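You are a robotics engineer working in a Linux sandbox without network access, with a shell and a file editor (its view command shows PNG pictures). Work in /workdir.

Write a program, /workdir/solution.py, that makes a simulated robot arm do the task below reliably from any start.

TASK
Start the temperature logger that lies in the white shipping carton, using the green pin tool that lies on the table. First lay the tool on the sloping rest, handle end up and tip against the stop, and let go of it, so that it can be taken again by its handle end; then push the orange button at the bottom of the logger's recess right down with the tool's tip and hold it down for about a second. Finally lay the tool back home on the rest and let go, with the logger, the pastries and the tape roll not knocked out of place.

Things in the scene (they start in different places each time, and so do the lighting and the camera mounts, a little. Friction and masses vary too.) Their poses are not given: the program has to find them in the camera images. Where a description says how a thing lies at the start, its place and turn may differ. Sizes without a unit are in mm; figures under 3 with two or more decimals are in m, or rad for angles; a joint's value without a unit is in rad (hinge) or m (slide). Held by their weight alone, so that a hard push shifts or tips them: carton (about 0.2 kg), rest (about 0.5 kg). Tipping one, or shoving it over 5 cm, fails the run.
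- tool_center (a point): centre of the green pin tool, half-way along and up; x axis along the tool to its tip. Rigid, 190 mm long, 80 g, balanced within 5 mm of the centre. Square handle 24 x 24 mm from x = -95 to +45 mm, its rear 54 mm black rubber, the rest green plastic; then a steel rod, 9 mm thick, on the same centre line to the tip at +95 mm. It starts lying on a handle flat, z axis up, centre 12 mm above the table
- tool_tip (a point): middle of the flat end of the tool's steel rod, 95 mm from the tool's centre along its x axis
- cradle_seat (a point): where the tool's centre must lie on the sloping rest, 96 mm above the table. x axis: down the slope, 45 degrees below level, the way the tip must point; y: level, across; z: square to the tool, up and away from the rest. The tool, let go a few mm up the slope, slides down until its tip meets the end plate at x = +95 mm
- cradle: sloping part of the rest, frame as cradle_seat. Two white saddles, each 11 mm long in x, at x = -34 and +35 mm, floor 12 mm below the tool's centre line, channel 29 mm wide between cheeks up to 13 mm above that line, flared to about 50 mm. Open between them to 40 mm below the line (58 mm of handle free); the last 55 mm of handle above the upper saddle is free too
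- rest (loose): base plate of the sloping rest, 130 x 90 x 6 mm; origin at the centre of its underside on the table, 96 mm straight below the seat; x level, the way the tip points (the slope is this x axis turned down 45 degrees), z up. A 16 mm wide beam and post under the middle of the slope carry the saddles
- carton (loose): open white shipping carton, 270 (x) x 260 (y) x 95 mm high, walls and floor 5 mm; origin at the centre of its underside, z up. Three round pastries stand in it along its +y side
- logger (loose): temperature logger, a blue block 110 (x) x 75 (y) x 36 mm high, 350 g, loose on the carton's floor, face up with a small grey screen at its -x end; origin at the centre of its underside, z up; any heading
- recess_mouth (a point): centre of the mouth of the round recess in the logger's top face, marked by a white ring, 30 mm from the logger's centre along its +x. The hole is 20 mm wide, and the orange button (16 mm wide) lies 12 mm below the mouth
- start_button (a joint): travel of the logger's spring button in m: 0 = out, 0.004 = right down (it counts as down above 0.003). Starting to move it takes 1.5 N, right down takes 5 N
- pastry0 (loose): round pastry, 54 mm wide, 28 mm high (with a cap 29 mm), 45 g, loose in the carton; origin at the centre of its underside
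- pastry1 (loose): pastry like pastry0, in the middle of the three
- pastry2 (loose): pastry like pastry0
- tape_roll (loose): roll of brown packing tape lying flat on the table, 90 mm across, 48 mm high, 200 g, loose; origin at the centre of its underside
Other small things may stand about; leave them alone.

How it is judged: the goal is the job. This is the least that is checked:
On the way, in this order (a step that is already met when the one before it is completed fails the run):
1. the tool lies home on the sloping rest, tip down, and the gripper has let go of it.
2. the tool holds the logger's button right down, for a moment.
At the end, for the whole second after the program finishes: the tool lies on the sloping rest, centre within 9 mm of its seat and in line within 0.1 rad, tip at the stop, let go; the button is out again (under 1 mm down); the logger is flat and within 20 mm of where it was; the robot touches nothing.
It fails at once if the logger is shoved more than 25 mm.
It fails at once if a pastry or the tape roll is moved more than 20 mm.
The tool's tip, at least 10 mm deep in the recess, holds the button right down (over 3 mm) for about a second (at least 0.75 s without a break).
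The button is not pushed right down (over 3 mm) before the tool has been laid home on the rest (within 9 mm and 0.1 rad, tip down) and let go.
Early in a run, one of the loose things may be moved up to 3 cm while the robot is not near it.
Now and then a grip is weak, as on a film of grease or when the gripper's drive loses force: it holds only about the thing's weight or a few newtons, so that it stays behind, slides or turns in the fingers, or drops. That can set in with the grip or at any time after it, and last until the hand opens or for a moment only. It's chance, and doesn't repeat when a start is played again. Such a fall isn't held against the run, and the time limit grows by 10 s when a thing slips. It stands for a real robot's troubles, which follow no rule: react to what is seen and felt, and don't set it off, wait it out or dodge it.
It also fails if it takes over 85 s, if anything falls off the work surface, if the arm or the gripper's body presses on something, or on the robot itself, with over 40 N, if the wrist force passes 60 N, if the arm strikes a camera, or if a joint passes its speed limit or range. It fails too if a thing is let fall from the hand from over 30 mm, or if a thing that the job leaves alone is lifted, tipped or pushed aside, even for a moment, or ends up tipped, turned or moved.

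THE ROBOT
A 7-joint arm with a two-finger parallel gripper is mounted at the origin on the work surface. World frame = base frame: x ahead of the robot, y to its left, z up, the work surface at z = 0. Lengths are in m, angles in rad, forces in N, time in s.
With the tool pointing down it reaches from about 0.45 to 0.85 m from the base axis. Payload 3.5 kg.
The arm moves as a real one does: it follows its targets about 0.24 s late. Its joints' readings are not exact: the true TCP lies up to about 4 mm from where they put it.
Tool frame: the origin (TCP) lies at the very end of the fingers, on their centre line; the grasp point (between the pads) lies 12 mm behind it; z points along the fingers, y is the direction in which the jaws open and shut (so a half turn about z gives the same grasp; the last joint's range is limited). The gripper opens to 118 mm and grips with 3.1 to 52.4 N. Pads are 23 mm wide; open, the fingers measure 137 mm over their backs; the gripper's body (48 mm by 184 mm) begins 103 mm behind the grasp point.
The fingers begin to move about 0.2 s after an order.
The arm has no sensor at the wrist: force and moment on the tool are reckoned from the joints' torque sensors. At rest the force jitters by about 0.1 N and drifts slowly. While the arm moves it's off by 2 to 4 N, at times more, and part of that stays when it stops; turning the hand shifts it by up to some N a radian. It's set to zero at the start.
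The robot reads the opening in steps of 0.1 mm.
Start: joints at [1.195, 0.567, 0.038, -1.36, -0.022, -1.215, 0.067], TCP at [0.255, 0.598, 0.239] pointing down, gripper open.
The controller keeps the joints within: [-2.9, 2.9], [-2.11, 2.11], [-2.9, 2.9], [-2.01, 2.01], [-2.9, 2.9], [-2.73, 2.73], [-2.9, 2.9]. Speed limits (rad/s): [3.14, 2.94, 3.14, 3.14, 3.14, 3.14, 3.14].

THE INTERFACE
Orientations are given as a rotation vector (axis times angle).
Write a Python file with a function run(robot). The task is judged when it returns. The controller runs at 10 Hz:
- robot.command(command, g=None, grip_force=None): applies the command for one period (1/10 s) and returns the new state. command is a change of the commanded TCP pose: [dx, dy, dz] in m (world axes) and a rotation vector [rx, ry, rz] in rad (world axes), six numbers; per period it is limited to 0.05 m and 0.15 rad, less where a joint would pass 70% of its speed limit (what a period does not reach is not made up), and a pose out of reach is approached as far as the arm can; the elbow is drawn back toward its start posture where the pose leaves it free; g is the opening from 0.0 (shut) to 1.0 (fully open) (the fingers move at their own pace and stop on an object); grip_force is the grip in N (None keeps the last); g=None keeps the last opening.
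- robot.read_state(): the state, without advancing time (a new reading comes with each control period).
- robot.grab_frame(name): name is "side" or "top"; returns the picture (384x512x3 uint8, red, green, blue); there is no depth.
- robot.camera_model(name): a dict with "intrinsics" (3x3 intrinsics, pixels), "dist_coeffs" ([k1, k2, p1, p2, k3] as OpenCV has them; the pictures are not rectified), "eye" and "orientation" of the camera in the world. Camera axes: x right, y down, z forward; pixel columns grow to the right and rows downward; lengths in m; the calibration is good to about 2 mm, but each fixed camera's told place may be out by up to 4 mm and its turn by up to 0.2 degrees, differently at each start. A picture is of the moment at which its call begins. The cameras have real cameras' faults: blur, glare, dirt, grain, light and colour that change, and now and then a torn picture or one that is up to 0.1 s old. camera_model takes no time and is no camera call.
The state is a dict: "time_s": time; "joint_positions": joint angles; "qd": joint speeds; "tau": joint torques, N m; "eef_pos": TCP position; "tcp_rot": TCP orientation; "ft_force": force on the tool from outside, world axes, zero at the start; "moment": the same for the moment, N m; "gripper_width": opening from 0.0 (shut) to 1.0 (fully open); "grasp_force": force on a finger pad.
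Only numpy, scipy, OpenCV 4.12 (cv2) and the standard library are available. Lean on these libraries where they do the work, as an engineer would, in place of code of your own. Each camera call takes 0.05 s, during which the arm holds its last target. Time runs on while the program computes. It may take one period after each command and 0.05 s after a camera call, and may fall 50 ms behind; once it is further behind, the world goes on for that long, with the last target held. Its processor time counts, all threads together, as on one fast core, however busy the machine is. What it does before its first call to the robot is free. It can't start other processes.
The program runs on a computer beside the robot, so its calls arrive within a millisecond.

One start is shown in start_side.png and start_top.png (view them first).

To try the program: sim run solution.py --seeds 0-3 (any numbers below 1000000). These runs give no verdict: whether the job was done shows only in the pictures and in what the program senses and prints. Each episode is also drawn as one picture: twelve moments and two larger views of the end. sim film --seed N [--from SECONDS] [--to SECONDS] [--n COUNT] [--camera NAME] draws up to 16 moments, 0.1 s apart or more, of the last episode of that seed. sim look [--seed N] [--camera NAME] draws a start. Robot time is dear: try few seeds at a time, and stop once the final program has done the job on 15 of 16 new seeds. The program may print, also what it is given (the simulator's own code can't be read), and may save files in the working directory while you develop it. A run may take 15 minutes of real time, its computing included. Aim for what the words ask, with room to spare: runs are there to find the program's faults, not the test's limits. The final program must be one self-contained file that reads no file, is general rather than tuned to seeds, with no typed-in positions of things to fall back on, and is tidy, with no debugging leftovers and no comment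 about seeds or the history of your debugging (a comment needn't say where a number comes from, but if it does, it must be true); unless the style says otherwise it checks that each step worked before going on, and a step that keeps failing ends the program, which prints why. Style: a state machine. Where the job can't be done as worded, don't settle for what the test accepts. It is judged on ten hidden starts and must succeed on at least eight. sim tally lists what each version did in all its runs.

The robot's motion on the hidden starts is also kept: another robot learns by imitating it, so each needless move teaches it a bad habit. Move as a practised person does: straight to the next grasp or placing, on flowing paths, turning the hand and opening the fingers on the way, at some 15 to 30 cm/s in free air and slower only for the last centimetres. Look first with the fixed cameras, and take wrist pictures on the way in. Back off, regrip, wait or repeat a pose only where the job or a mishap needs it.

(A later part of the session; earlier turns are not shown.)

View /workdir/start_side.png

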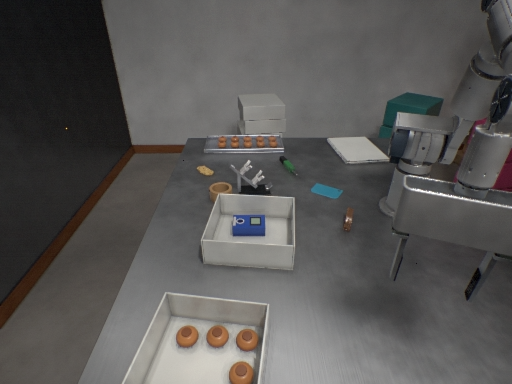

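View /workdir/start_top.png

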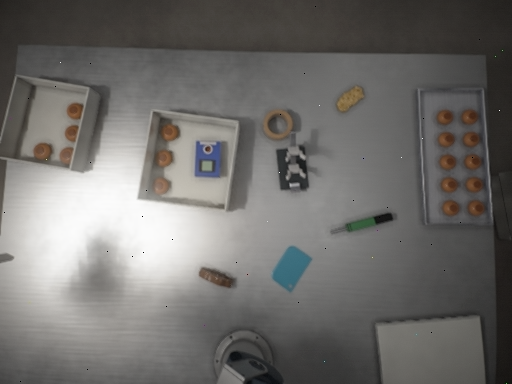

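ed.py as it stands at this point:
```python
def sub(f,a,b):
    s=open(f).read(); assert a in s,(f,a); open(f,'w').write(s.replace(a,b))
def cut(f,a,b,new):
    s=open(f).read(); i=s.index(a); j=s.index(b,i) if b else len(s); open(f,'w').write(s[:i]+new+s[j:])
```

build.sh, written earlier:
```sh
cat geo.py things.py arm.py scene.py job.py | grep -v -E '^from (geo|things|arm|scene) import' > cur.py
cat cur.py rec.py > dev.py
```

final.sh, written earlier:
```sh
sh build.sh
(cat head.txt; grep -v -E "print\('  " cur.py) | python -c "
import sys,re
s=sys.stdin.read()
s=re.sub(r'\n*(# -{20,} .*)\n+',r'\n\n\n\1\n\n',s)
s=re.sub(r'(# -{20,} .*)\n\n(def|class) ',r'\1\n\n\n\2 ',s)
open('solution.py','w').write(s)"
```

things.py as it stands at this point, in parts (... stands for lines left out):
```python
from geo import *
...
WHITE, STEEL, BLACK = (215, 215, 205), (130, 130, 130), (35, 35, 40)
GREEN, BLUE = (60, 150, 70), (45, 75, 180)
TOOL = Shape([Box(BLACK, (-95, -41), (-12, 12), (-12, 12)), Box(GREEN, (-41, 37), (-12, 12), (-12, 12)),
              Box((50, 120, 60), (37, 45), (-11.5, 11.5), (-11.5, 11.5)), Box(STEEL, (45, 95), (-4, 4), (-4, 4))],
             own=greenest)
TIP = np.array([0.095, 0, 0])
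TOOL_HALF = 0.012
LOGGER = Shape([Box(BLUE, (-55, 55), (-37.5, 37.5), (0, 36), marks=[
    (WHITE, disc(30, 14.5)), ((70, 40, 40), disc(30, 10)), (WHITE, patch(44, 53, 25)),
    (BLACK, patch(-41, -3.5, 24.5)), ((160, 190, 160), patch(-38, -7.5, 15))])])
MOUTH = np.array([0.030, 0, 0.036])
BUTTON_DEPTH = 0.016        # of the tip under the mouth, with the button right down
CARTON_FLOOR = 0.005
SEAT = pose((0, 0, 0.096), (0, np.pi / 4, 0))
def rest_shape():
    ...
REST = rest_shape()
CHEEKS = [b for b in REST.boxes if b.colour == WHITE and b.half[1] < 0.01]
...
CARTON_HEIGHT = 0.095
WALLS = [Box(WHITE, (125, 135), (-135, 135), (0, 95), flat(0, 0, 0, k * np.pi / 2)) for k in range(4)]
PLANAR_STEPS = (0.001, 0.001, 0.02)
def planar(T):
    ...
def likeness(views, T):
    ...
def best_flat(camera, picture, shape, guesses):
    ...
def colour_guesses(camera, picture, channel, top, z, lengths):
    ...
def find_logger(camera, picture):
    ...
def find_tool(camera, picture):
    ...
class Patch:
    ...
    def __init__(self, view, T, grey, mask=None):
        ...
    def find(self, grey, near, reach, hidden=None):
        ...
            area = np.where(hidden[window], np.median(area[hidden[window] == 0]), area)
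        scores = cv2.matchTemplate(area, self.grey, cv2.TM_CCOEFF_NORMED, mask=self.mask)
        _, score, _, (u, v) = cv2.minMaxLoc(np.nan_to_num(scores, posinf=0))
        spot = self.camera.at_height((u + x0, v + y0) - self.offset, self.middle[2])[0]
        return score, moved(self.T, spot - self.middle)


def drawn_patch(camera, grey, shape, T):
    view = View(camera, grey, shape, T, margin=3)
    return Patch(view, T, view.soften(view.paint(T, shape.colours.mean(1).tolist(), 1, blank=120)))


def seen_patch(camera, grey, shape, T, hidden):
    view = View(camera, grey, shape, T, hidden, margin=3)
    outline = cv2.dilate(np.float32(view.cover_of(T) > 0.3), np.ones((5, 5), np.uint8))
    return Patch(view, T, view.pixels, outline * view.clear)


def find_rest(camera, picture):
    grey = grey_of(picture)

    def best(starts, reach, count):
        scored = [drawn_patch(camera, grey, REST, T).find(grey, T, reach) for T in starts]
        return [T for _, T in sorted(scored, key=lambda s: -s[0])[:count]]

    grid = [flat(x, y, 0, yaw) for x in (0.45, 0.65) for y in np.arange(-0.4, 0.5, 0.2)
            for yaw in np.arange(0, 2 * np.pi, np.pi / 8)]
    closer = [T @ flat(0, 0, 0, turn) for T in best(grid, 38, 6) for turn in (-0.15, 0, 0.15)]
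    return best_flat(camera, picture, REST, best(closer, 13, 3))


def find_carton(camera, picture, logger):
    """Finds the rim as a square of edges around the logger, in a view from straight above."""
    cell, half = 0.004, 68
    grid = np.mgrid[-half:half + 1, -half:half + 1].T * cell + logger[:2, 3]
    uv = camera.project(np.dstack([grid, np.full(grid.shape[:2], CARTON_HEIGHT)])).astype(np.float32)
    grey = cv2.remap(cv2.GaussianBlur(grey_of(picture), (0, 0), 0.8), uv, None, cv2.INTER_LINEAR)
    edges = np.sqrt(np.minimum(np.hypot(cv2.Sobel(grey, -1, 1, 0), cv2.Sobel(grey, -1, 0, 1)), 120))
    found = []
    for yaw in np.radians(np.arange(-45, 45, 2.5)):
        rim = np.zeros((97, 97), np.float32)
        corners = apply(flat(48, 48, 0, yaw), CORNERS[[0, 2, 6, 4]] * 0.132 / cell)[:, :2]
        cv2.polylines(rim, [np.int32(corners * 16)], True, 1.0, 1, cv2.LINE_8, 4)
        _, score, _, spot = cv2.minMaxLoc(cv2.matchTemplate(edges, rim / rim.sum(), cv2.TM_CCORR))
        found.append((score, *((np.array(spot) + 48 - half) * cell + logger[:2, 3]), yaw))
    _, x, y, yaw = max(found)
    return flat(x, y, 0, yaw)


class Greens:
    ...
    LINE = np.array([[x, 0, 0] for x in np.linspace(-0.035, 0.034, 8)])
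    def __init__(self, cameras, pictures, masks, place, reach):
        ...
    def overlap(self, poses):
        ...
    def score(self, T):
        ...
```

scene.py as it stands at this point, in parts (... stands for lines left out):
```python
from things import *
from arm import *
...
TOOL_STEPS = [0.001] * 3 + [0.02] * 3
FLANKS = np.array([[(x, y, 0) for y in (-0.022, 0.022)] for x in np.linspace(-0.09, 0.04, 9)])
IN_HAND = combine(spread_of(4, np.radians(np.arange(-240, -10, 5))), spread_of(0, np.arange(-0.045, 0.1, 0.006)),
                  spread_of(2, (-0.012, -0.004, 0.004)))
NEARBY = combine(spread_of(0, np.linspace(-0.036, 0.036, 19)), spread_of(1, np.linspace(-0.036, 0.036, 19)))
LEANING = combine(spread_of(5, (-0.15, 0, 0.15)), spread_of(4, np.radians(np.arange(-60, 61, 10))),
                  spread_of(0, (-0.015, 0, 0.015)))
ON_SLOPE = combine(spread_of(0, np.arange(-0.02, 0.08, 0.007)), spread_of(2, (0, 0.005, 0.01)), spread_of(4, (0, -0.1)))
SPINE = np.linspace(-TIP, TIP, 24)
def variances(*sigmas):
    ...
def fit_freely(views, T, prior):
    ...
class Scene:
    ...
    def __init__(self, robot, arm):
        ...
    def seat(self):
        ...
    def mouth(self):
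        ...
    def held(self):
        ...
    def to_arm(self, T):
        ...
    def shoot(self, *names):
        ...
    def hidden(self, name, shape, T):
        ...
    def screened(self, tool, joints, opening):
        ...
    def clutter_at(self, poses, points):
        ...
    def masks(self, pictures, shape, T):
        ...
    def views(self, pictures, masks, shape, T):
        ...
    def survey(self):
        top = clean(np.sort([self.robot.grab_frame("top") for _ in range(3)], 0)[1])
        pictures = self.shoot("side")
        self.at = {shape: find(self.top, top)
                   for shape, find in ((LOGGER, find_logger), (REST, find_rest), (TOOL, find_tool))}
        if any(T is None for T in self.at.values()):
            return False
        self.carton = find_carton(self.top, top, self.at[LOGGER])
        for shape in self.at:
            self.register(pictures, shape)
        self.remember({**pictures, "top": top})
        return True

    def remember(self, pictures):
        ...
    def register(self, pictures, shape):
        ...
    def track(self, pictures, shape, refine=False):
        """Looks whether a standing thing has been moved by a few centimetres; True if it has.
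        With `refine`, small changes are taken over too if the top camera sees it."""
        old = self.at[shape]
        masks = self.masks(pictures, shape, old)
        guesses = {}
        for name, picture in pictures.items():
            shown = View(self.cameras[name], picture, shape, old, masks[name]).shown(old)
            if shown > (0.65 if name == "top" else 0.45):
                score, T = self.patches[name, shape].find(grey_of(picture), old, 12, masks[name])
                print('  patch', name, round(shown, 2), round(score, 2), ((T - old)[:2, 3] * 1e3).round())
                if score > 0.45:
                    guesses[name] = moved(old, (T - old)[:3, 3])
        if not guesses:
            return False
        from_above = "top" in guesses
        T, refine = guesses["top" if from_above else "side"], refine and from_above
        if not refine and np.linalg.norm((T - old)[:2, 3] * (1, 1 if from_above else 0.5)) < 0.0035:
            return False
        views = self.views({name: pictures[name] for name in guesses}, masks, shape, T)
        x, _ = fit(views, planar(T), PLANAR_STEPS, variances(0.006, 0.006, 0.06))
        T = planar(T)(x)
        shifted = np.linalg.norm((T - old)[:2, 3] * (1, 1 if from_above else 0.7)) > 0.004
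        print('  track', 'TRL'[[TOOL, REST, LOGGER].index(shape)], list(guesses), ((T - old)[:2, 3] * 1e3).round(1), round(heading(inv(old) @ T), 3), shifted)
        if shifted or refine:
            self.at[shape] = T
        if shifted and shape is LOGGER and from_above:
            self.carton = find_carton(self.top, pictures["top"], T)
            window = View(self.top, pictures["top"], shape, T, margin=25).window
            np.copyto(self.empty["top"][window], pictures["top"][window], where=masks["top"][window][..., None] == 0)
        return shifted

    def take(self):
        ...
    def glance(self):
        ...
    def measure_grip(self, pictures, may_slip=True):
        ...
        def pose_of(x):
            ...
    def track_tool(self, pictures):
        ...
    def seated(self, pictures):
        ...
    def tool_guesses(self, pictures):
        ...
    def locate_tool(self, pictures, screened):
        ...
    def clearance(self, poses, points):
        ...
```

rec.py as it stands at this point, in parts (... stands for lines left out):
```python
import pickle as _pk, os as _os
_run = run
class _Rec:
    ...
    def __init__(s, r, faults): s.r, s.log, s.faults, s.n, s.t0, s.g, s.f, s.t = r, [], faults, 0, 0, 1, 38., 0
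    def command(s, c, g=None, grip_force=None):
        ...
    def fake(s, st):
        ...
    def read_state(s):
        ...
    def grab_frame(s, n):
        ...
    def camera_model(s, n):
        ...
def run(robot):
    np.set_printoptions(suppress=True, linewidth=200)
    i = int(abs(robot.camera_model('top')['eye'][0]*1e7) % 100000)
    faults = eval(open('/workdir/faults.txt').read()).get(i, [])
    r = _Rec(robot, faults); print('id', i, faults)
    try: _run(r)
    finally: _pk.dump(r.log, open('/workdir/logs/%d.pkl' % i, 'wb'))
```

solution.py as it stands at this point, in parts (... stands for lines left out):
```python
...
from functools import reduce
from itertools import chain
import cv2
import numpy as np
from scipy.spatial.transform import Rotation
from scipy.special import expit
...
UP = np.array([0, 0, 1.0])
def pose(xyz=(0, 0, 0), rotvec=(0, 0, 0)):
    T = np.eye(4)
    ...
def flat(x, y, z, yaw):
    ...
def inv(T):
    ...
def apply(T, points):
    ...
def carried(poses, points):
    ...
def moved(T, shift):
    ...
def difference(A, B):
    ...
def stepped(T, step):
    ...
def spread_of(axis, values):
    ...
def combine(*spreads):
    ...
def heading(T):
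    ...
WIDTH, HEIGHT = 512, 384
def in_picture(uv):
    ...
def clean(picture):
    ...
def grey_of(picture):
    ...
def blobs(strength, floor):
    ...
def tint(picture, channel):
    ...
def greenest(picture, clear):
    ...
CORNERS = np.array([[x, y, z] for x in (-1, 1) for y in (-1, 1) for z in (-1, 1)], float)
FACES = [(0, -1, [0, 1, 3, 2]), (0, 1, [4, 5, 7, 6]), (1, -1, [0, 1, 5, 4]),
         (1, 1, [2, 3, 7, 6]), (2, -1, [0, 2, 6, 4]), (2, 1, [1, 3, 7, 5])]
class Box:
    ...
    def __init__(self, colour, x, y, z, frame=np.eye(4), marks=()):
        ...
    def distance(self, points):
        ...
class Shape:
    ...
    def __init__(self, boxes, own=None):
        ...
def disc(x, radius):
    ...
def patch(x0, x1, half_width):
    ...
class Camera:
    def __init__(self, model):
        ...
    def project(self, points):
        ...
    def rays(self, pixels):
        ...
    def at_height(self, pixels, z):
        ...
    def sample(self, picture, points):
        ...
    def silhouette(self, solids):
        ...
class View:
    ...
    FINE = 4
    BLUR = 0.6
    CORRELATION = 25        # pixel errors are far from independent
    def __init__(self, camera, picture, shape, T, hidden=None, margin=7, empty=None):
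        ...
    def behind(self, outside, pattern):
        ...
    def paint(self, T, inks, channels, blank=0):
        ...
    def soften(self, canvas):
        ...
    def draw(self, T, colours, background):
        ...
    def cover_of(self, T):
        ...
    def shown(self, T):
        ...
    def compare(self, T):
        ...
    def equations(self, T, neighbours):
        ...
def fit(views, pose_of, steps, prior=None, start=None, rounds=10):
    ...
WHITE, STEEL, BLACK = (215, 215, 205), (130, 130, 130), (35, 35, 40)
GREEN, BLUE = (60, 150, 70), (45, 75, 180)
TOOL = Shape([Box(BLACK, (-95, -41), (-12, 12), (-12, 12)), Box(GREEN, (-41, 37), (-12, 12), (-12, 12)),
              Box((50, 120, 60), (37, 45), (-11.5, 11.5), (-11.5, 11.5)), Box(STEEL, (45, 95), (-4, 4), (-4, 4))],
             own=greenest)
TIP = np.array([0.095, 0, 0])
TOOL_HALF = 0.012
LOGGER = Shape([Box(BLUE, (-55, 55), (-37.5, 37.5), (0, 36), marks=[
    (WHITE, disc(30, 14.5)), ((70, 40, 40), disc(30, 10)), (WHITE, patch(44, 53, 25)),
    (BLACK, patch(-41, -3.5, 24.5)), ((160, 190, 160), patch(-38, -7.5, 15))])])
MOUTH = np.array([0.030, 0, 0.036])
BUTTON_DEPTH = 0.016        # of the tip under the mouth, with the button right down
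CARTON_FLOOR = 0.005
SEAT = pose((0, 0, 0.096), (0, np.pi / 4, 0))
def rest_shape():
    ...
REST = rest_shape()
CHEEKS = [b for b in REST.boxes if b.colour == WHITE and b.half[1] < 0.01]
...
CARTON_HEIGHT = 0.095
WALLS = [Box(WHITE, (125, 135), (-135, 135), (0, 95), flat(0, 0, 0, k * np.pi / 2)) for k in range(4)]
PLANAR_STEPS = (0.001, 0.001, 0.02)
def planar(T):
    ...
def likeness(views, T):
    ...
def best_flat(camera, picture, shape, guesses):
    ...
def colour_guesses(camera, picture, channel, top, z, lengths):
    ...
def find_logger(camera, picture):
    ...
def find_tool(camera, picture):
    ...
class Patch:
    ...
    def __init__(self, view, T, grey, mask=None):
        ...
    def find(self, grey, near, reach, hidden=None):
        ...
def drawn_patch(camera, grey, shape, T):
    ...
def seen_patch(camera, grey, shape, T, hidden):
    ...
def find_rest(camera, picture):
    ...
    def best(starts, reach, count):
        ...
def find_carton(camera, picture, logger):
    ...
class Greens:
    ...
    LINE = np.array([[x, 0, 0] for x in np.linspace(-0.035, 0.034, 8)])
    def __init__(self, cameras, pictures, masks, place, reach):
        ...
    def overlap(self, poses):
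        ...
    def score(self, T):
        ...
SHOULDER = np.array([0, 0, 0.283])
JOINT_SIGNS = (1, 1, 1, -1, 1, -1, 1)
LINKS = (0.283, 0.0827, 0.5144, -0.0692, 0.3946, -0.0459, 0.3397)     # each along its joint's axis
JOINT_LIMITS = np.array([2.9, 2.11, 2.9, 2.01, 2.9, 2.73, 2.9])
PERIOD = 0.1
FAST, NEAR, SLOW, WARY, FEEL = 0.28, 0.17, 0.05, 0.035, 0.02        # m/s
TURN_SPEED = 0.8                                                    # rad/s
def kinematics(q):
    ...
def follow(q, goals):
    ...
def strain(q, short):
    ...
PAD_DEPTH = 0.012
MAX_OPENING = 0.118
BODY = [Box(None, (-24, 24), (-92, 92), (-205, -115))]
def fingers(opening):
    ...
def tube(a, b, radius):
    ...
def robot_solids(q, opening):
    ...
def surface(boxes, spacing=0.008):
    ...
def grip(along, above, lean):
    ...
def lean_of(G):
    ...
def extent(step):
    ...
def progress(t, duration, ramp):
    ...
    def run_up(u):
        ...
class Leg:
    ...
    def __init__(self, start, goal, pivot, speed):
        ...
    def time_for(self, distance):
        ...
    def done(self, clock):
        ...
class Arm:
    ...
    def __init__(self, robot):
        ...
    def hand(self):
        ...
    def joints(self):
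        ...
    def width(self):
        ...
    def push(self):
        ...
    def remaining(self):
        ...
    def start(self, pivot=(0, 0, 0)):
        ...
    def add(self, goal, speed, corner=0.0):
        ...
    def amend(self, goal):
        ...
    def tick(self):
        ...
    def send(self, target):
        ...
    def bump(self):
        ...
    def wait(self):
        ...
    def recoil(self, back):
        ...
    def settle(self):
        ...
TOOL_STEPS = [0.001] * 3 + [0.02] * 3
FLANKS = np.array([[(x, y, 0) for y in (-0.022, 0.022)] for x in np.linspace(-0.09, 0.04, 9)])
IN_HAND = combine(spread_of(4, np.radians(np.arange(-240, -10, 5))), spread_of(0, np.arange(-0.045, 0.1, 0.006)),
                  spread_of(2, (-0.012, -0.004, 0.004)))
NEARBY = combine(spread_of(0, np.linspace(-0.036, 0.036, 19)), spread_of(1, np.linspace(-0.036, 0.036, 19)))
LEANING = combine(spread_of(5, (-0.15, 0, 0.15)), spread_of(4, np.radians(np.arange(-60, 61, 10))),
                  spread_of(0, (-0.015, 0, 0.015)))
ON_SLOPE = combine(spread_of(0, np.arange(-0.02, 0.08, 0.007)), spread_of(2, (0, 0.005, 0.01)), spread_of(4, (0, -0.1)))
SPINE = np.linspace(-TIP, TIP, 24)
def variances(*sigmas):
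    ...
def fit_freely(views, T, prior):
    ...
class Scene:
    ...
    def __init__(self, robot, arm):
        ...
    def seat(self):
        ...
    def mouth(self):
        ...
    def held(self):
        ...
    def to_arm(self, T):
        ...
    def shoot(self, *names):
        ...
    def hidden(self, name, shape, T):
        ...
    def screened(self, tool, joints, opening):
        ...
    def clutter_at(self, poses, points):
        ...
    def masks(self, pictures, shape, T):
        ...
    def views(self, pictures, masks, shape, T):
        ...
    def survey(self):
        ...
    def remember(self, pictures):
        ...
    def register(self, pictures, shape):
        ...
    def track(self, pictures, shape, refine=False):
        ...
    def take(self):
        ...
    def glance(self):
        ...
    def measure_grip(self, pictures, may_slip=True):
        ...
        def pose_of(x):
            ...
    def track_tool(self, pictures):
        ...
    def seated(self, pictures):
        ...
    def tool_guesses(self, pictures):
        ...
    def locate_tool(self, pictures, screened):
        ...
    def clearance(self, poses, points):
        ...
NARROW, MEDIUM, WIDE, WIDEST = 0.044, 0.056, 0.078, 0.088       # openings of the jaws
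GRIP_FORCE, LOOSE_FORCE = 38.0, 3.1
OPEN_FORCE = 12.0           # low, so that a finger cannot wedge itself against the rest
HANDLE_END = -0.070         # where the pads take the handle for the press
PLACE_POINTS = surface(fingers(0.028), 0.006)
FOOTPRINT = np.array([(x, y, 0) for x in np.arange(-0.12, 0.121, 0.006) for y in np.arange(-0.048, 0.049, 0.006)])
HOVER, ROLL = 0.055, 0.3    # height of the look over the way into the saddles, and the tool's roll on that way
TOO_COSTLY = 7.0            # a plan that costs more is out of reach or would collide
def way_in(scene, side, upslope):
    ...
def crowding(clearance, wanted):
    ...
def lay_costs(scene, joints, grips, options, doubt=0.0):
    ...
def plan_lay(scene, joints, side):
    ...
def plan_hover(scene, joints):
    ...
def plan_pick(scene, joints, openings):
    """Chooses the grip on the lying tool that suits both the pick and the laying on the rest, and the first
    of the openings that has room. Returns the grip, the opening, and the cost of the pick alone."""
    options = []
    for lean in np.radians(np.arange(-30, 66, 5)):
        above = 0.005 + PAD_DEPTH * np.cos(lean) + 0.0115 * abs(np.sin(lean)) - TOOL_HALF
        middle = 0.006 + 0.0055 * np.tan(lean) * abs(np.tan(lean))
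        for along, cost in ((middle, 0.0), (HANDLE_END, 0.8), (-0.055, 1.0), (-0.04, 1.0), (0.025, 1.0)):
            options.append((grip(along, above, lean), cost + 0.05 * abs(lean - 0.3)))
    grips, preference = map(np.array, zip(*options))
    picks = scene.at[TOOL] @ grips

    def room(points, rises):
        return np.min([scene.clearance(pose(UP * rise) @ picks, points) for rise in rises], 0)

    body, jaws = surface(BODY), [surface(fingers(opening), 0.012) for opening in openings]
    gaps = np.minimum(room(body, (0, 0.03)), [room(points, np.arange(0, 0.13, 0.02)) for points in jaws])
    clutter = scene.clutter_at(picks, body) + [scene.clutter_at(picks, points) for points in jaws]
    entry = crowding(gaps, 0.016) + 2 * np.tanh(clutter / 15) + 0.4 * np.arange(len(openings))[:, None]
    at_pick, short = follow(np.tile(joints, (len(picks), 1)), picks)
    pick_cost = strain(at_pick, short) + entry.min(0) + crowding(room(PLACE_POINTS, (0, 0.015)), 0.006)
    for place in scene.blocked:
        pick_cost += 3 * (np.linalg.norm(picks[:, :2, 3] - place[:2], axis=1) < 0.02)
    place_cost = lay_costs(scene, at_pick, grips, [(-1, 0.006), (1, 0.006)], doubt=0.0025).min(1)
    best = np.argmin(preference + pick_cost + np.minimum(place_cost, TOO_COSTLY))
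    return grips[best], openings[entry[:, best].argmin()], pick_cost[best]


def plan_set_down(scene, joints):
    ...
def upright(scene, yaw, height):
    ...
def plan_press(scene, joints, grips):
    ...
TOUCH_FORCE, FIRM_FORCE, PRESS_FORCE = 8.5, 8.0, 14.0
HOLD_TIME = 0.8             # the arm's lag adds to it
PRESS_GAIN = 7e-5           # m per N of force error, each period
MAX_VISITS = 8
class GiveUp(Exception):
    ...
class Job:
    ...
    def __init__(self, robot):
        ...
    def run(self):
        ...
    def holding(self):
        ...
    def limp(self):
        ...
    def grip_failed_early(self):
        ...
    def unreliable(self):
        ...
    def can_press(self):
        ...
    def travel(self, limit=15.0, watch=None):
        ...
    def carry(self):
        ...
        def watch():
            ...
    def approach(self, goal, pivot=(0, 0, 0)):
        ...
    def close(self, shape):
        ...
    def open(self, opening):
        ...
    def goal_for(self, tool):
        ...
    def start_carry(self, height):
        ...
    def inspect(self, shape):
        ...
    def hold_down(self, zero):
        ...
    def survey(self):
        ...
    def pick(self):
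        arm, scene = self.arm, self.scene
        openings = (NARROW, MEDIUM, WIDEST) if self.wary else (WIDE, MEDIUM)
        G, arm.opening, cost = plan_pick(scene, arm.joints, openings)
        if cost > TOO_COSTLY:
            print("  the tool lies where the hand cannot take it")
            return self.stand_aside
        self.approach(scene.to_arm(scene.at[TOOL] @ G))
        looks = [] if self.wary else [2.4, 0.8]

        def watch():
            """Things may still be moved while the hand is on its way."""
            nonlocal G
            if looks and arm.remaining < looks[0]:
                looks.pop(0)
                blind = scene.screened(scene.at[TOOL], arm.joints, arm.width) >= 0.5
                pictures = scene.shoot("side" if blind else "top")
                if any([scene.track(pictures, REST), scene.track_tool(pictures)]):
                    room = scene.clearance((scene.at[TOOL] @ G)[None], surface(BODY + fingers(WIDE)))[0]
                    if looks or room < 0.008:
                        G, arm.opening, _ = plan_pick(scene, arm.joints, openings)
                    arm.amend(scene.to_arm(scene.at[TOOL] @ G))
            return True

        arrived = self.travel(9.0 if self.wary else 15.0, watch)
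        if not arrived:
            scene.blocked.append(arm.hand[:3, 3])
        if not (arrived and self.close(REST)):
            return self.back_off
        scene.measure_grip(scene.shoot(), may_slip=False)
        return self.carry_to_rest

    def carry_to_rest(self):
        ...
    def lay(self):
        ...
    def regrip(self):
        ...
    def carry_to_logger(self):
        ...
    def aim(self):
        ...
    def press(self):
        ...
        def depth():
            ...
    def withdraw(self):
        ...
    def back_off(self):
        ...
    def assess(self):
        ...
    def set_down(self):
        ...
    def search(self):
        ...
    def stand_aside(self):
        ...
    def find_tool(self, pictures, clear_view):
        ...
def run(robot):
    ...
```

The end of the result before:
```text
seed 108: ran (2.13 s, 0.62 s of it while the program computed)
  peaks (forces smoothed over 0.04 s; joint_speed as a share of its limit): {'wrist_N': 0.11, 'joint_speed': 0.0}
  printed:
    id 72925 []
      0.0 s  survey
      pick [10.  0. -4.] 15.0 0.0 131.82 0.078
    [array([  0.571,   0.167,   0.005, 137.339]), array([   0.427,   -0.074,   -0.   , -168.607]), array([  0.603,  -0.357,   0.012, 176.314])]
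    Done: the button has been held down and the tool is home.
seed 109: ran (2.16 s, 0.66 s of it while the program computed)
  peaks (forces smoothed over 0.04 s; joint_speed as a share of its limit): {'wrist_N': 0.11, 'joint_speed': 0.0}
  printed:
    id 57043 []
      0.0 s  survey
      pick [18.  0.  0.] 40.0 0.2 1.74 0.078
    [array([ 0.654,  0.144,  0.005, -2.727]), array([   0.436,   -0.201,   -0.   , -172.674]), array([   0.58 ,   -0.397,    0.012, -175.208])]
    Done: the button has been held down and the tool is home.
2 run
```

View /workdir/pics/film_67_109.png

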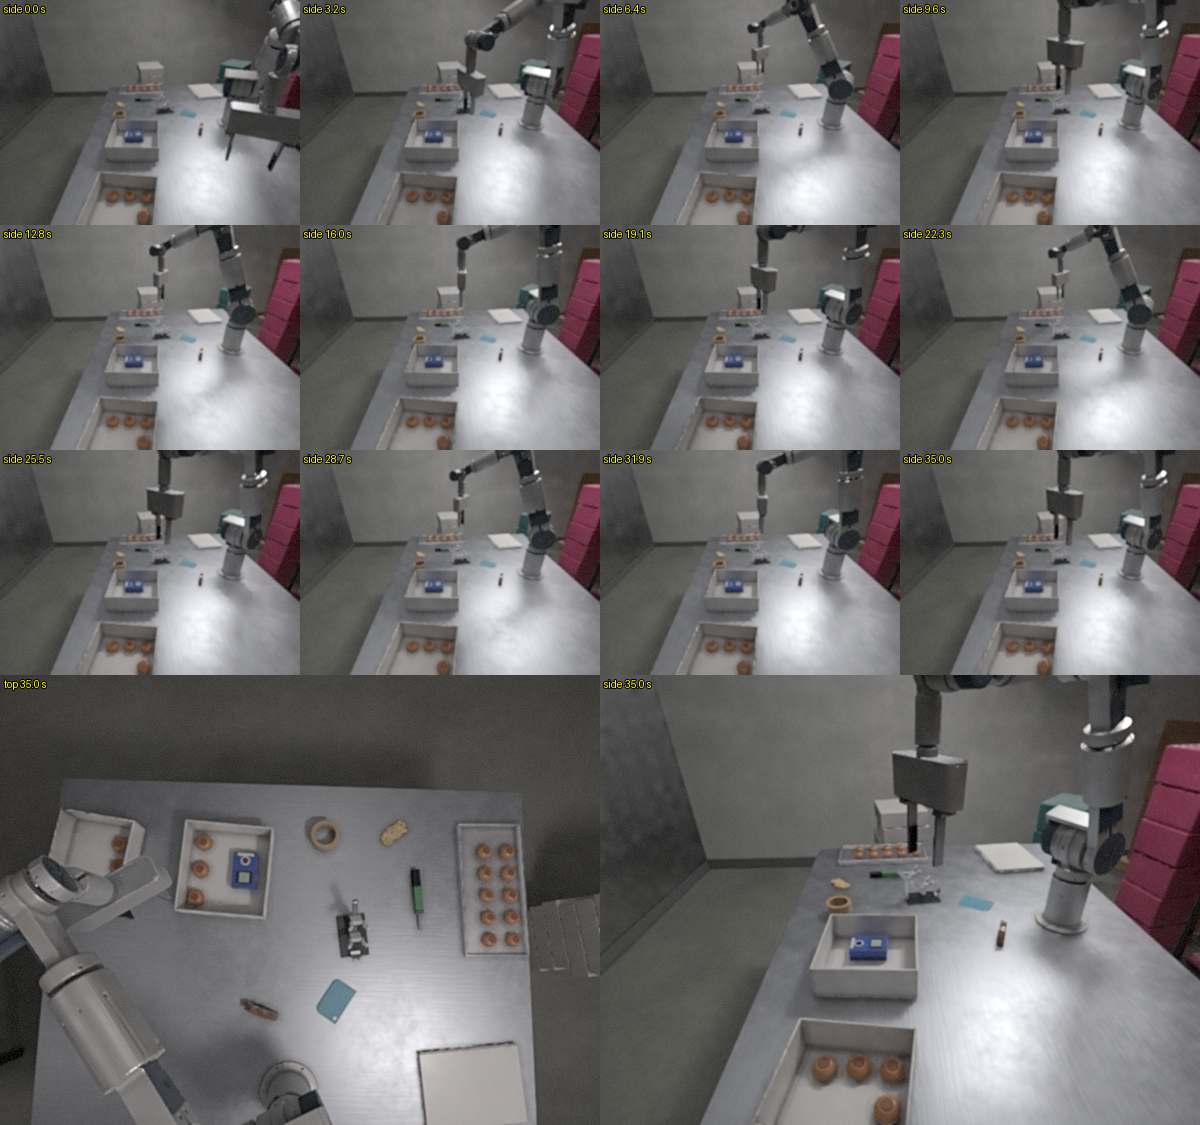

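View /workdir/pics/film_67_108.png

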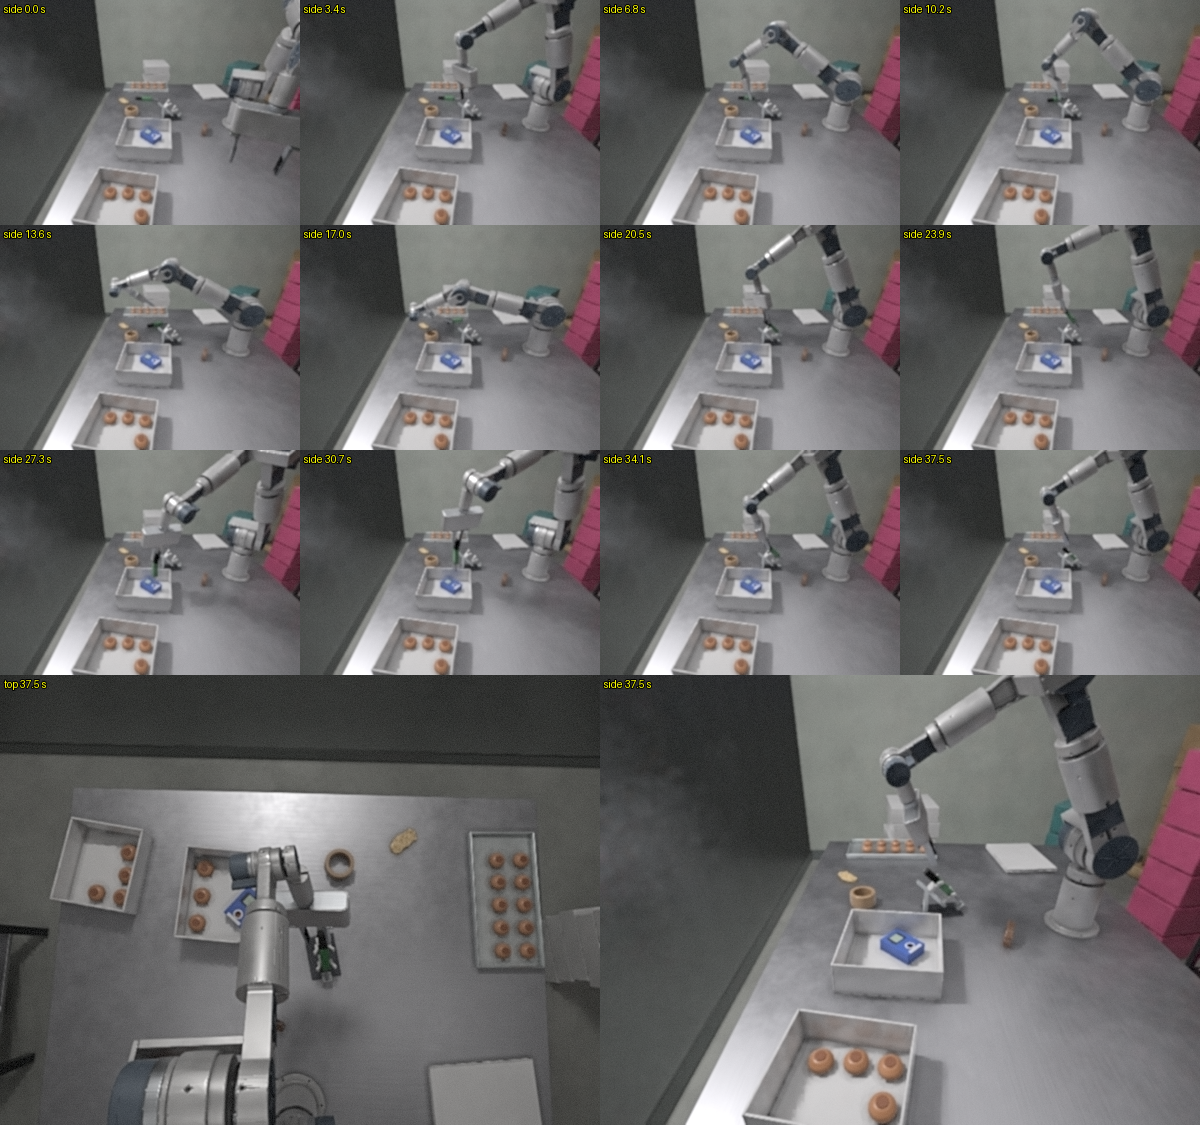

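```bash
cd /workdir; export OPENBLAS_NUM_THREADS=1; cat > fr.py <<'E'
import pickle
def run(robot):
    i = int(abs(robot.camera_model('top')['eye'][0]*1e7) % 100000)
    d={n+'_m':robot.camera_model(n) for n in('top','side')}
    d['top']=[robot.grab_frame('top') for _ in range(18)];d['side']=[robot.grab_frame('side') for _ in range(2)]
    pickle.dump(d,open('/workdir/starts/%d.pkl'%i,'wb'))
E
mkdir -p starts; sim run fr.py --seeds 109 | head -1; cat lib0.py; cat > fr2.py <<'E'
import pickle,cur
from cur import *
np.set_printoptions(suppress=True,linewidth=200,precision=3)
d=pickle.load(open('starts/57043.pkl','rb'));c=Camera(d['top_m'])
for k in range(0,16):
    top=clean(np.sort(d['top'][k:k+3],0)[1]);o=[]
    for f,s in((find_rest,REST),(find_tool,TOOL),(find_logger,LOGGER)):
        T=f(c,top);v=View(c,top,s,T);v.compare(T);o.append(np.r_[T[:2,3],heading(T),v.match])
    print(*o,find_carton(c,top,T)[:2,3])
cv2.imwrite('a.png',cv2.resize(top[60:290,130:480],None,fx=4,fy=4,interpolation=cv2.INTER_CUBIC)[...,::-1])
E
python fr2.py
```

View /workdir/a.png

```text
seed 109: ran (2.3 s)
import numpy as np, cv2, pickle
from scipy.spatial.transform import Rotation as Rot
ids=[65431,15106,11867,44492,21565,4254,84764,88097,24692,95719,71273,85244,11139,47886,19204,67933,28489,96346,5731,30495]
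def load(k): return pickle.load(open(f'/workdir/data/p_{ids[k]}.pkl','rb'))
[ 0.436 -0.201 -3.014  0.791] [ 0.58  -0.397 -3.058  0.855] [ 0.654  0.144 -0.048  0.93 ] [0.65  0.196]
[ 0.436 -0.201 -3.014  0.754] [ 0.58  -0.397 -3.057  0.85 ] [ 0.654  0.144 -0.047  0.933] [0.65  0.196]
[ 0.436 -0.201 -3.013  0.818] [ 0.579 -0.397 -3.058  0.849] [ 0.654  0.144 -0.048  0.944] [0.65  0.196]
[ 0.436 -0.201 -3.013  0.78 ] [ 0.58  -0.397 -3.059  0.855] [ 0.654  0.144 -0.048  0.942] [0.65  0.196]
[ 0.436 -0.201 -3.015  0.826] [ 0.58  -0.397 -3.083  0.845] [ 0.654  0.144 -0.05   0.935] [0.65  0.196]
[ 0.436 -0.201 -3.015  0.84 ] [ 0.579 -0.397 -3.059  0.843] [ 0.654  0.144 -0.049  0.941] [0.65  0.196]
[ 0.437 -0.201 -3.013  0.783] [ 0.579 -0.397 -3.058  0.842] [ 0.654  0.144 -0.049  0.936] [0.65  0.196]
[ 0.436 -0.201 -3.014  0.811] [ 0.579 -0.397 -3.059  0.838] [ 0.654  0.144 -0.049  0.925] [0.65  0.196]
[ 0.617 -0.42  -0.007  0.624] [ 0.58  -0.397 -3.057  0.852] [ 0.654  0.144 -0.049  0.945] [0.65  0.196]
[ 0.437 -0.201 -3.014  0.73 ] [ 0.58  -0.397 -3.058  0.852] [ 0.654  0.144 -0.05   0.941] [0.65  0.196]
[ 0.436 -0.201 -3.014  0.767] [ 0.58  -0.397 -3.057  0.851] [ 0.654  0.144 -0.048  0.93 ] [0.65  0.196]
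[ 0.437 -0.201 -3.013  0.737] [ 0.58  -0.397 -3.057  0.846] [ 0.654  0.144 -0.049  0.941] [0.65  0.196]
[ 0.436 -0.201 -3.014  0.799] [ 0.58  -0.397 -3.059  0.854] [ 0.654  0.144 -0.049  0.94 ] [0.65  0.196]
[ 0.436 -0.201 -3.014  0.765] [ 0.58  -0.397 -3.057  0.856] [ 0.654  0.144 -0.049  0.939] [0.65  0.196]
[ 0.436 -0.201 -3.015  0.846] [ 0.579 -0.397 -3.059  0.839] [ 0.654  0.144 -0.049  0.941] [0.65  0.196]
[ 0.436 -0.201 -3.015  0.847] [ 0.579 -0.397 -3.059  0.846] [ 0.654  0.144 -0.048  0.944] [0.65  0.196]
```

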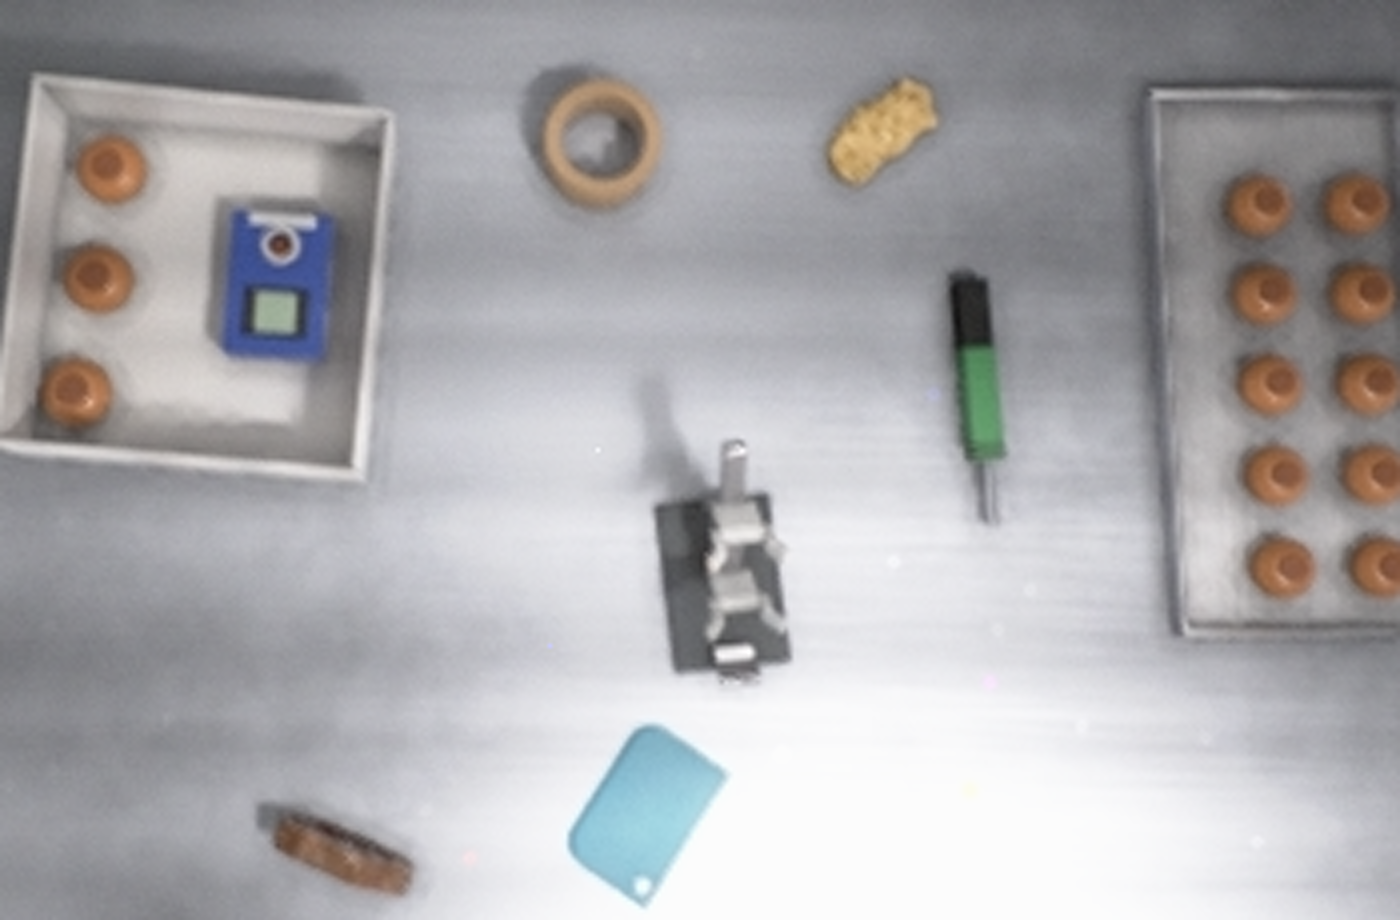

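```bash
cd /workdir; export OPENBLAS_NUM_THREADS=1; cp cur.py old.py; python - <<'E'
from ed import *
sub('things.py',"""    view = View(camera, grey, shape, T, margin=3)
    return Patch(view, T, view.soften(view.paint(T, shape.colours.mean(1).tolist(), 1, blank=120)))
""","""    view = View(camera, grey, shape, T, margin=3)
    return Patch(view, T, view.soften(view.paint(T, shape.colours.mean(1).tolist(), 1, blank=table)))
""")
sub('things.py',"def drawn_patch(camera, grey, shape, T):","def drawn_patch(camera, grey, shape, T, table):")
cut('things.py',"def find_rest","def find_carton",'''def find_rest(camera, picture, others):
    """Slides drawings of the rest over the picture, away from the other things' poses."""
    grey = grey_of(picture)
    table = cv2.medianBlur(grey.astype(np.uint8), 81)

    def best(starts, reach, count):
        scored = [drawn_patch(camera, grey, REST, T, int(camera.sample(table, T[:3, 3]))).find(grey, T, reach)
                  for T in starts]
        print('  scored', [(round(s, 2), T[:2, 3].round(2), round(float(heading(T)), 1)) for s, T in sorted(scored, key=lambda s: -s[0])[:0]])
        return [T for _, T in sorted(scored, key=lambda s: -s[0])
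                if all(np.linalg.norm((T - other)[:2, 3]) > 0.08 for other in others)][:count]

    grid = [flat(x, y, 0, yaw) for x in (0.45, 0.65) for y in np.arange(-0.4, 0.5, 0.2)
            for yaw in np.arange(0, 2 * np.pi, np.pi / 8)]
    closer = [T @ flat(0, 0, 0, turn) for T in best(grid, 38, 8) for turn in (-0.15, 0, 0.15)]
    return best_flat(camera, picture, REST, best(closer, 13, 3))


''')
cut('scene.py',"        self.at = {shape: find(self.top, top)","        self.carton = find_carton","""        logger, tool = find_logger(self.top, top), find_tool(self.top, top)
        rest = None if logger is None or tool is None else find_rest(self.top, top, (logger, tool))
        if rest is None:
            return False
        self.at = {LOGGER: logger, REST: rest, TOOL: tool}
""")
E
sh build.sh; cat > fr3.py <<'E'
import pickle,cur,old,glob,time
from cur import *
from lib0 import load
cur.print=lambda *a:None
S=[]
for k in range(20):d=load(k);S.append((k,d['top_m'],d['top'][:3]))
for f in glob.glob('starts/*.pkl'):
    d=pickle.load(open(f,'rb'))
    for k in(0,8,12):S.append((f[7:12],d['top_m'],d['top'][k:k+3]))
for i in(17206,46302,55671,72925):
    L=pickle.load(open('logs/%d.pkl'%i,'rb'));S.append((i,[e[2] for e in L if e[0]=='model' and e[1]=='top'][0],[e[2] for e in L if e[0]=='frame'][:3]))
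rec=[]
for m in(cur,old):
    def w(f):
        def g(s,*a,**k):r=f(s,*a,**k);rec.append(r);return r
        return g
    m.Patch.find=w(m.Patch.find)
for k,m,fr in S:
    c=Camera(m);top=clean(np.sort(fr,0)[1]);oth=(find_logger(c,top),find_tool(c,top));o=[]
    rec.clear();t=time.time();T=find_rest(c,top,oth);t=time.time()-t;r1=list(rec);rec.clear();T0=old.find_rest(c,top);r0=list(rec)
    for r in(r0,r1):
        good=lambda P:np.linalg.norm((P-T)[:2,3])<.02 and abs(heading(inv(P)@T))<.4
        for rr in(r[:160],r[160:]):o.append('%.2f/%.2f'%(max([s for s,P in rr if good(P)],default=0),max([s for s,P in rr if not good(P)],default=0)))
        o.append('|')
    v=View(c,top,REST,T);v.compare(T)
    print(k,*o,'match %.2f'%v.match,((T-T0)[:2,3]*1e3).round(1),'%.2f s'%t)
E
python fr3.py
```

```text
0 0.79/0.54 0.81/0.52 | 0.77/0.52 0.79/0.53 | match 0.94 [0. 0.] 0.48 s
1 0.55/0.49 0.79/0.50 | 0.66/0.53 0.90/0.52 | match 0.91 [0. 0.] 0.37 s
2 0.83/0.53 0.91/0.54 | 0.83/0.61 0.91/0.60 | match 0.94 [0. 0.] 0.38 s
3 0.75/0.52 0.85/0.55 | 0.76/0.57 0.87/0.63 | match 0.92 [0. 0.] 0.43 s
4 0.54/0.50 0.80/0.50 | 0.61/0.53 0.86/0.53 | match 0.88 [0. 0.] 0.41 s
5 0.69/0.48 0.89/0.54 | 0.71/0.54 0.91/0.54 | match 0.94 [0. 0.] 0.39 s
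6 0.75/0.52 0.79/0.52 | 0.86/0.56 0.90/0.56 | match 0.87 [0. 0.] 0.42 s
7 0.70/0.48 0.90/0.49 | 0.72/0.62 0.91/0.62 | match 0.94 [0. 0.] 0.39 s
8 0.67/0.49 0.80/0.48 | 0.66/0.50 0.80/0.50 | match 0.93 [0. 0.] 0.41 s
9 0.64/0.53 0.80/0.54 | 0.72/0.69 0.88/0.69 | match 0.94 [0. 0.] 0.44 s
10 0.66/0.57 0.86/0.56 | 0.59/0.56 0.79/0.46 | match 0.93 [0. 0.] 0.37 s
11 0.75/0.54 0.80/0.55 | 0.83/0.66 0.89/0.68 | match 0.92 [-0. -0.] 0.38 s
12 0.56/0.65 0.69/0.65 | 0.66/0.68 0.74/0.56 | match 0.90 [ 0. -0.] 0.42 s
13 0.76/0.61 0.86/0.57 | 0.74/0.63 0.83/0.57 | match 0.94 [0. 0.] 0.45 s
14 0.73/0.51 0.73/0.54 | 0.80/0.75 0.80/0.77 | match 0.89 [0. 0.] 0.39 s
15 0.56/0.58 0.62/0.55 | 0.69/0.65 0.79/0.58 | match 0.86 [-0. -0.] 0.36 s
16 0.81/0.46 0.82/0.47 | 0.81/0.47 0.82/0.45 | match 0.93 [0. 0.] 0.37 s
17 0.82/0.58 0.87/0.59 | 0.83/0.64 0.86/0.69 | match 0.93 [0. 0.] 0.37 s
18 0.67/0.50 0.79/0.50 | 0.79/0.70 0.91/0.66 | match 0.92 [0. 0.] 0.37 s
19 0.73/0.48 0.75/0.51 | 0.84/0.56 0.79/0.47 | match 0.90 [0. 0.] 0.37 s
57043 0.52/0.50 0.56/0.51 | 0.76/0.65 0.83/0.68 | match 0.79 [0. 0.] 0.43 s
57043 0.48/0.58 0.52/0.58 | 0.66/0.64 0.74/0.63 | match 0.70 [-180.   219.4] 0.43 s
57043 0.55/0.48 0.59/0.50 | 0.77/0.66 0.86/0.69 | match 0.80 [-0.  0.] 0.42 s
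17206 0.76/0.53 0.81/0.53 | 0.77/0.54 0.83/0.54 | match 0.91 [0. 0.] 0.37 s
46302 0.53/0.54 0.72/0.48 | 0.63/0.55 0.76/0.48 | match 0.88 [0. 0.] 0.42 s
55671 0.69/0.48 0.70/0.51 | 0.80/0.67 0.84/0.61 | match 0.86 [-0.  0.] 0.43 s
72925 0.51/0.48 0.71/0.49 | 0.58/0.60 0.79/0.65 | match 0.85 [0. 0.] 0.45 s
```

```bash
cd /workdir; export OPENBLAS_NUM_THREADS=1; python - <<'E'
s=open('fr3.py').read()
s=s[:s.index("    for r in(r0,r1)")]+'''
    good=lambda P:np.linalg.norm((P-T)[:2,3])<.02 and abs(heading(inv(P)@T))<.4
    ok=lambda P:all(np.linalg.norm((P - x)[:2, 3]) > 0.08 for x in oth)
    a=sorted([x for x in r1[:160] if ok(x[1])],key=lambda x:-x[0]);b=sorted([x for x in r1[160:] if ok(x[1])],key=lambda x:-x[0])
    lk=lambda P:likeness([View(c,top,REST,P)],P)
    g=next(x for x in b if good(x[1]));f=next((x for x in b if not good(x[1])),(0,T))
    print(k,'rank',[i for i,x in enumerate(a) if good(x[1])][:3],'true %.2f %.2f false %.2f %.2f'%(g[0],lk(g[1]),f[0],lk(f[1])),(f[1]-T)[:2,3].round(2),round(heading(inv(T)@f[1]),1))
'''
exec(s)
E
```

```text
0 rank [0, 17] true 0.79 0.89 false 0.53 0.65 [-0.01  0.59] 3.1
1 rank [0, 1, 2] true 0.90 0.91 false 0.52 0.60 [0.28 0.6 ] 1.3
2 rank [0, 1, 5] true 0.91 0.95 false 0.60 0.35 [-0.1   0.46] 2.8
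3 rank [0, 1, 2] true 0.87 0.91 false 0.63 0.39 [0.13 0.45] 0.1
4 rank [0, 1, 13] true 0.86 0.87 false 0.53 0.37 [-0.01  0.  ] -3.1
5 rank [0, 2] true 0.91 0.92 false 0.54 0.62 [ 0.05 -0.01] -0.0
6 rank [0, 14, 23] true 0.90 0.87 false 0.56 0.44 [-0.01  0.  ] -3.1
7 rank [0, 1] true 0.91 0.95 false 0.62 0.34 [0.31 0.04] 0.1
8 rank [0, 1, 4] true 0.80 0.91 false 0.50 0.65 [-0.01  0.45] -1.5
9 rank [0, 10] true 0.88 0.91 false 0.69 0.29 [-0.25  0.39] -0.2
10 rank [0, 1] true 0.79 0.92 false 0.46 0.58 [0.22 0.26] 2.9
11 rank [0, 1, 16] true 0.89 0.89 false 0.68 0.31 [ 0.21 -0.15] 0.3
12 rank [0, 1] true 0.74 0.89 false 0.56 0.55 [-0. -0.] -2.0
13 rank [0, 1, 2] true 0.83 0.93 false 0.57 0.18 [0.   0.38] 3.0
14 rank [0] true 0.80 0.88 false 0.77 0.50 [0.33 0.  ] -0.5
15 rank [0, 6] true 0.79 0.86 false 0.58 0.42 [ 0.15 -0.1 ] -0.9
16 rank [0, 3] true 0.82 0.91 false 0.45 0.58 [-0.14  0.5 ] -3.1
17 rank [0] true 0.86 0.91 false 0.69 0.39 [-0.18  0.45] -3.0
18 rank [0, 2] true 0.91 0.91 false 0.66 0.27 [-0. -0.] -3.1
19 rank [0, 8] true 0.79 0.90 false 0.47 0.49 [-0.01 -0.  ] 3.0
57043 rank [0, 3] true 0.83 0.74 false 0.68 0.33 [0. 0.] -3.1
57043 rank [0] true 0.74 0.65 false 0.63 0.34 [0. 0.] -3.1
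57043 rank [0, 2] true 0.86 0.77 false 0.69 0.30 [0. 0.] -3.1
17206 rank [0, 30] true 0.83 0.86 false 0.54 0.63 [ 0.05 -0.  ] 0.1
46302 rank [0, 1, 9] true 0.76 0.88 false 0.48 0.56 [ 0.05 -0.01] 0.2
55671 rank [0, 1, 2] true 0.84 0.78 false 0.61 0.27 [ 0.21 -0.04] 0.3
72925 rank [2, 3] true 0.79 0.84 false 0.65 0.40 [ 0.28 -0.05] -0.3
```

```bash
cd /workdir; export OPENBLAS_NUM_THREADS=1; python - <<'E'
from ed import *
cut('things.py',"        print('  scored'","        return [T for _, T","")
sub('scene.py',"""        self.at = {LOGGER: logger, REST: rest, TOOL: tool}
""","""        self.at, self.side_shifts = {LOGGER: logger, REST: rest, TOOL: tool}, []
""")
sub('job.py',"""cannot take it")
            return self.stand_aside""","""cannot take it")
            return self.stand_aside if self.wary else self.survey""")
sub('job.py',"np.argmin(preference + pick_cost + np.minimum(place_cost, TOO_COSTLY))","np.argmin(preference + pick_cost + np.maximum(pick_cost - 3, 0) + np.minimum(place_cost, TOO_COSTLY))")
E
sh final.sh; awk 'length>120' solution.py;  sim run dev.py --seeds 109 | grep -v -E "patch|track|->"; for s in $(seq 300 323); do sim look --seed $s --camera top >/dev/null; done; ls pics | grep look | head -3
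```

```text
seed 109: ran (42.32 s, 2.97 s of it while the program computed)
  peaks (forces smoothed over 0.04 s; joint_speed as a share of its limit): {'wrist_N': 23.01, 'joint_speed': 0.38}
  printed:
    id 57043 []
      0.0 s  survey
      0.2 s  pick
      pick [18.  0.  0.] 40.0 0.2 1.74 0.078
      pick [16.  0. -0.] 35.0 0.01 1.24 0.078
      held [-0.2 -1.4  1.1 -0.3 -0.   0.1 -0.3  0.8 -0.7] [-0.2 -1.4  1.1 -0.3 -0.   0.1 -0.3  0.8 -0.7] [1.6 0.8 3.6] [(0.62, 0.54), (0.44, 0.25)] surp 0.4 dice 0.73 0.79
      6.8 s  carry_to_rest
      hover 1 [0. 0.] 0.0 [58.07, 1.12]
      held [  1.6   0.2   2.    4.1   0.    5.6   1.9 -20.3   1.2] [ 0.6  0.3  0.3  1.6 -0.   5.3  1.6 -4.5  0.7] [0.8 0.6 1.3] [(0.77, 0.64), (0.58, 0.39)] surp 14.8 dice 0.67 0.8
      held [ -0.2  -0.1   0.2   2.9   0.    9.   -1.7 133.7   0. ] [ -0.3  -0.2   0.6   2.7  -0.    7.7  -0.2 106.6   0.2] [0.8 0.6 1.2] [(0.08, 0.56), (-0.09, 0.3)] surp 51.3 dice 0.75 0.88
      the tool has shifted in the fingers
      held [-0.1 -0.1 -0.  -0.1 -0.  -1.3 -0.7 24.5  0.5] [-0.1 -0.1 -0.  -0.2 -0.  -1.  -0.7 20.1  0.5] [0.8 0.7 1.2] [(-0.03, 0.58), (-0.1, 0.31)] surp 0.5 dice 0.84 0.83
     10.2 s  carry_to_rest
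      hover 1 [-0.15  0.  ] 0.0 [41.34, 29.67]
     10.2 s  set_down
      spot [-0.03  0.03  0.5 ] 0.37
     14.2 s  back_off
     15.0 s  assess
     15.3 s  search
      seated [ 3.9  0.3  0.2 -0.  -9.7 -0.8] [(0.19, 0.27), (-0.03, 0.82)] 0.0 0.0
     15.5 s  pick
      pick [-62.   0.   1.] 45.0 0.0 0.0 0.044
      held [ 0.9 -1.5  0.5 -0.8  0.   0.   0.5  3.9 -1.2] [ 0.9 -1.5  0.5 -0.8  0.   0.   0.5  3.9 -1.2] [0.9 0.5 1.5] [(0.64, 0.34), (0.78, 0.74)] surp 1.1 dice 0.86 0.91
     20.7 s  carry_to_rest
      hover 1 [-0.15 -0.25] 0.0 [0.64, 0.0]
      held [ 0.7 -1.3 -0.4 -1.7 -0.   4.2 -0.1 25.6  1.5] [ 0.4 -1.6  0.7 -1.2  0.1  2.8  0.1 12.7  0.8] [0.9 0.4 1.2] [(0.63, 0.69), (0.55, 0.42)] surp 14.3 dice 0.74 0.84
     23.5 s  lay
      seated [-3.5  1.1  2.1 -1.  -5.3  7.1] [(0.7, 0.2), (0.82, 0.34)] 0.92 0.86
     25.6 s  regrip
      press 65.0 -80.0 0.41
     27.1 s  carry_to_logger
     31.0 s  aim
      held [-3.  -1.6  0.2 -3.8  0.  -0.   0.2 15.7  1.8] [-3.1 -1.3  0.1 -3.8  0.  -0.1 -0.2  7.1  1.6] [0.4 0.9 1.1] [(0.71, 0.75), (0.81, 0.29)] surp 4.0 dice 0.57 0.67
     31.1 s  press
      contact [  0.9  -0.8 -14.4] 12.8 [-0.5  0.4  0.7  0.5 -0.8 -0.6]
      hold 19.3 [  1.5  -1.3 -14.7]
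      hold 20.8 [  1.8  -1.5 -14.8]
      hold 22.1 [  1.9  -1.5 -14.8]
      hold 22.8 [  2.1  -1.5 -14.9]
      hold 24.7 [  2.4  -1.5 -15. ]
      hold 21.8 [  2.4  -1.5 -14.9]
      hold 18.0 [  2.1  -1.1 -14.8]
      held the button for 0.8 s, last with 18 N
     34.6 s  carry_to_rest
      hover -1 [0.15 0.  ] 0.0 [0.0, 0.0]
      held [  0.4  -1.8   1.   -1.4  -0.    0.2   0.  -20.2   1. ] [  0.5  -1.8   1.1  -1.2  -0.    0.2  -0.  -10.5   0.9] [0.7 0.6 1. ] [(0.38, 0.6), (0.69, 0.39)] surp 3.7 dice 0.91 0.9
     37.9 s  lay
     40.0 s  withdraw
      seated [-3.4 -2.3  2.  -2.3 -5.6 16.6] [(0.53, 0.44), (0.91, 0.78)] 0.9 0.86
    Done: the button has been held down and the tool is home.
seed 109 drawn, picture: /workdir/pics/film_71_109.png
1 run
look_1.png
look_10.png
look_11.png
```

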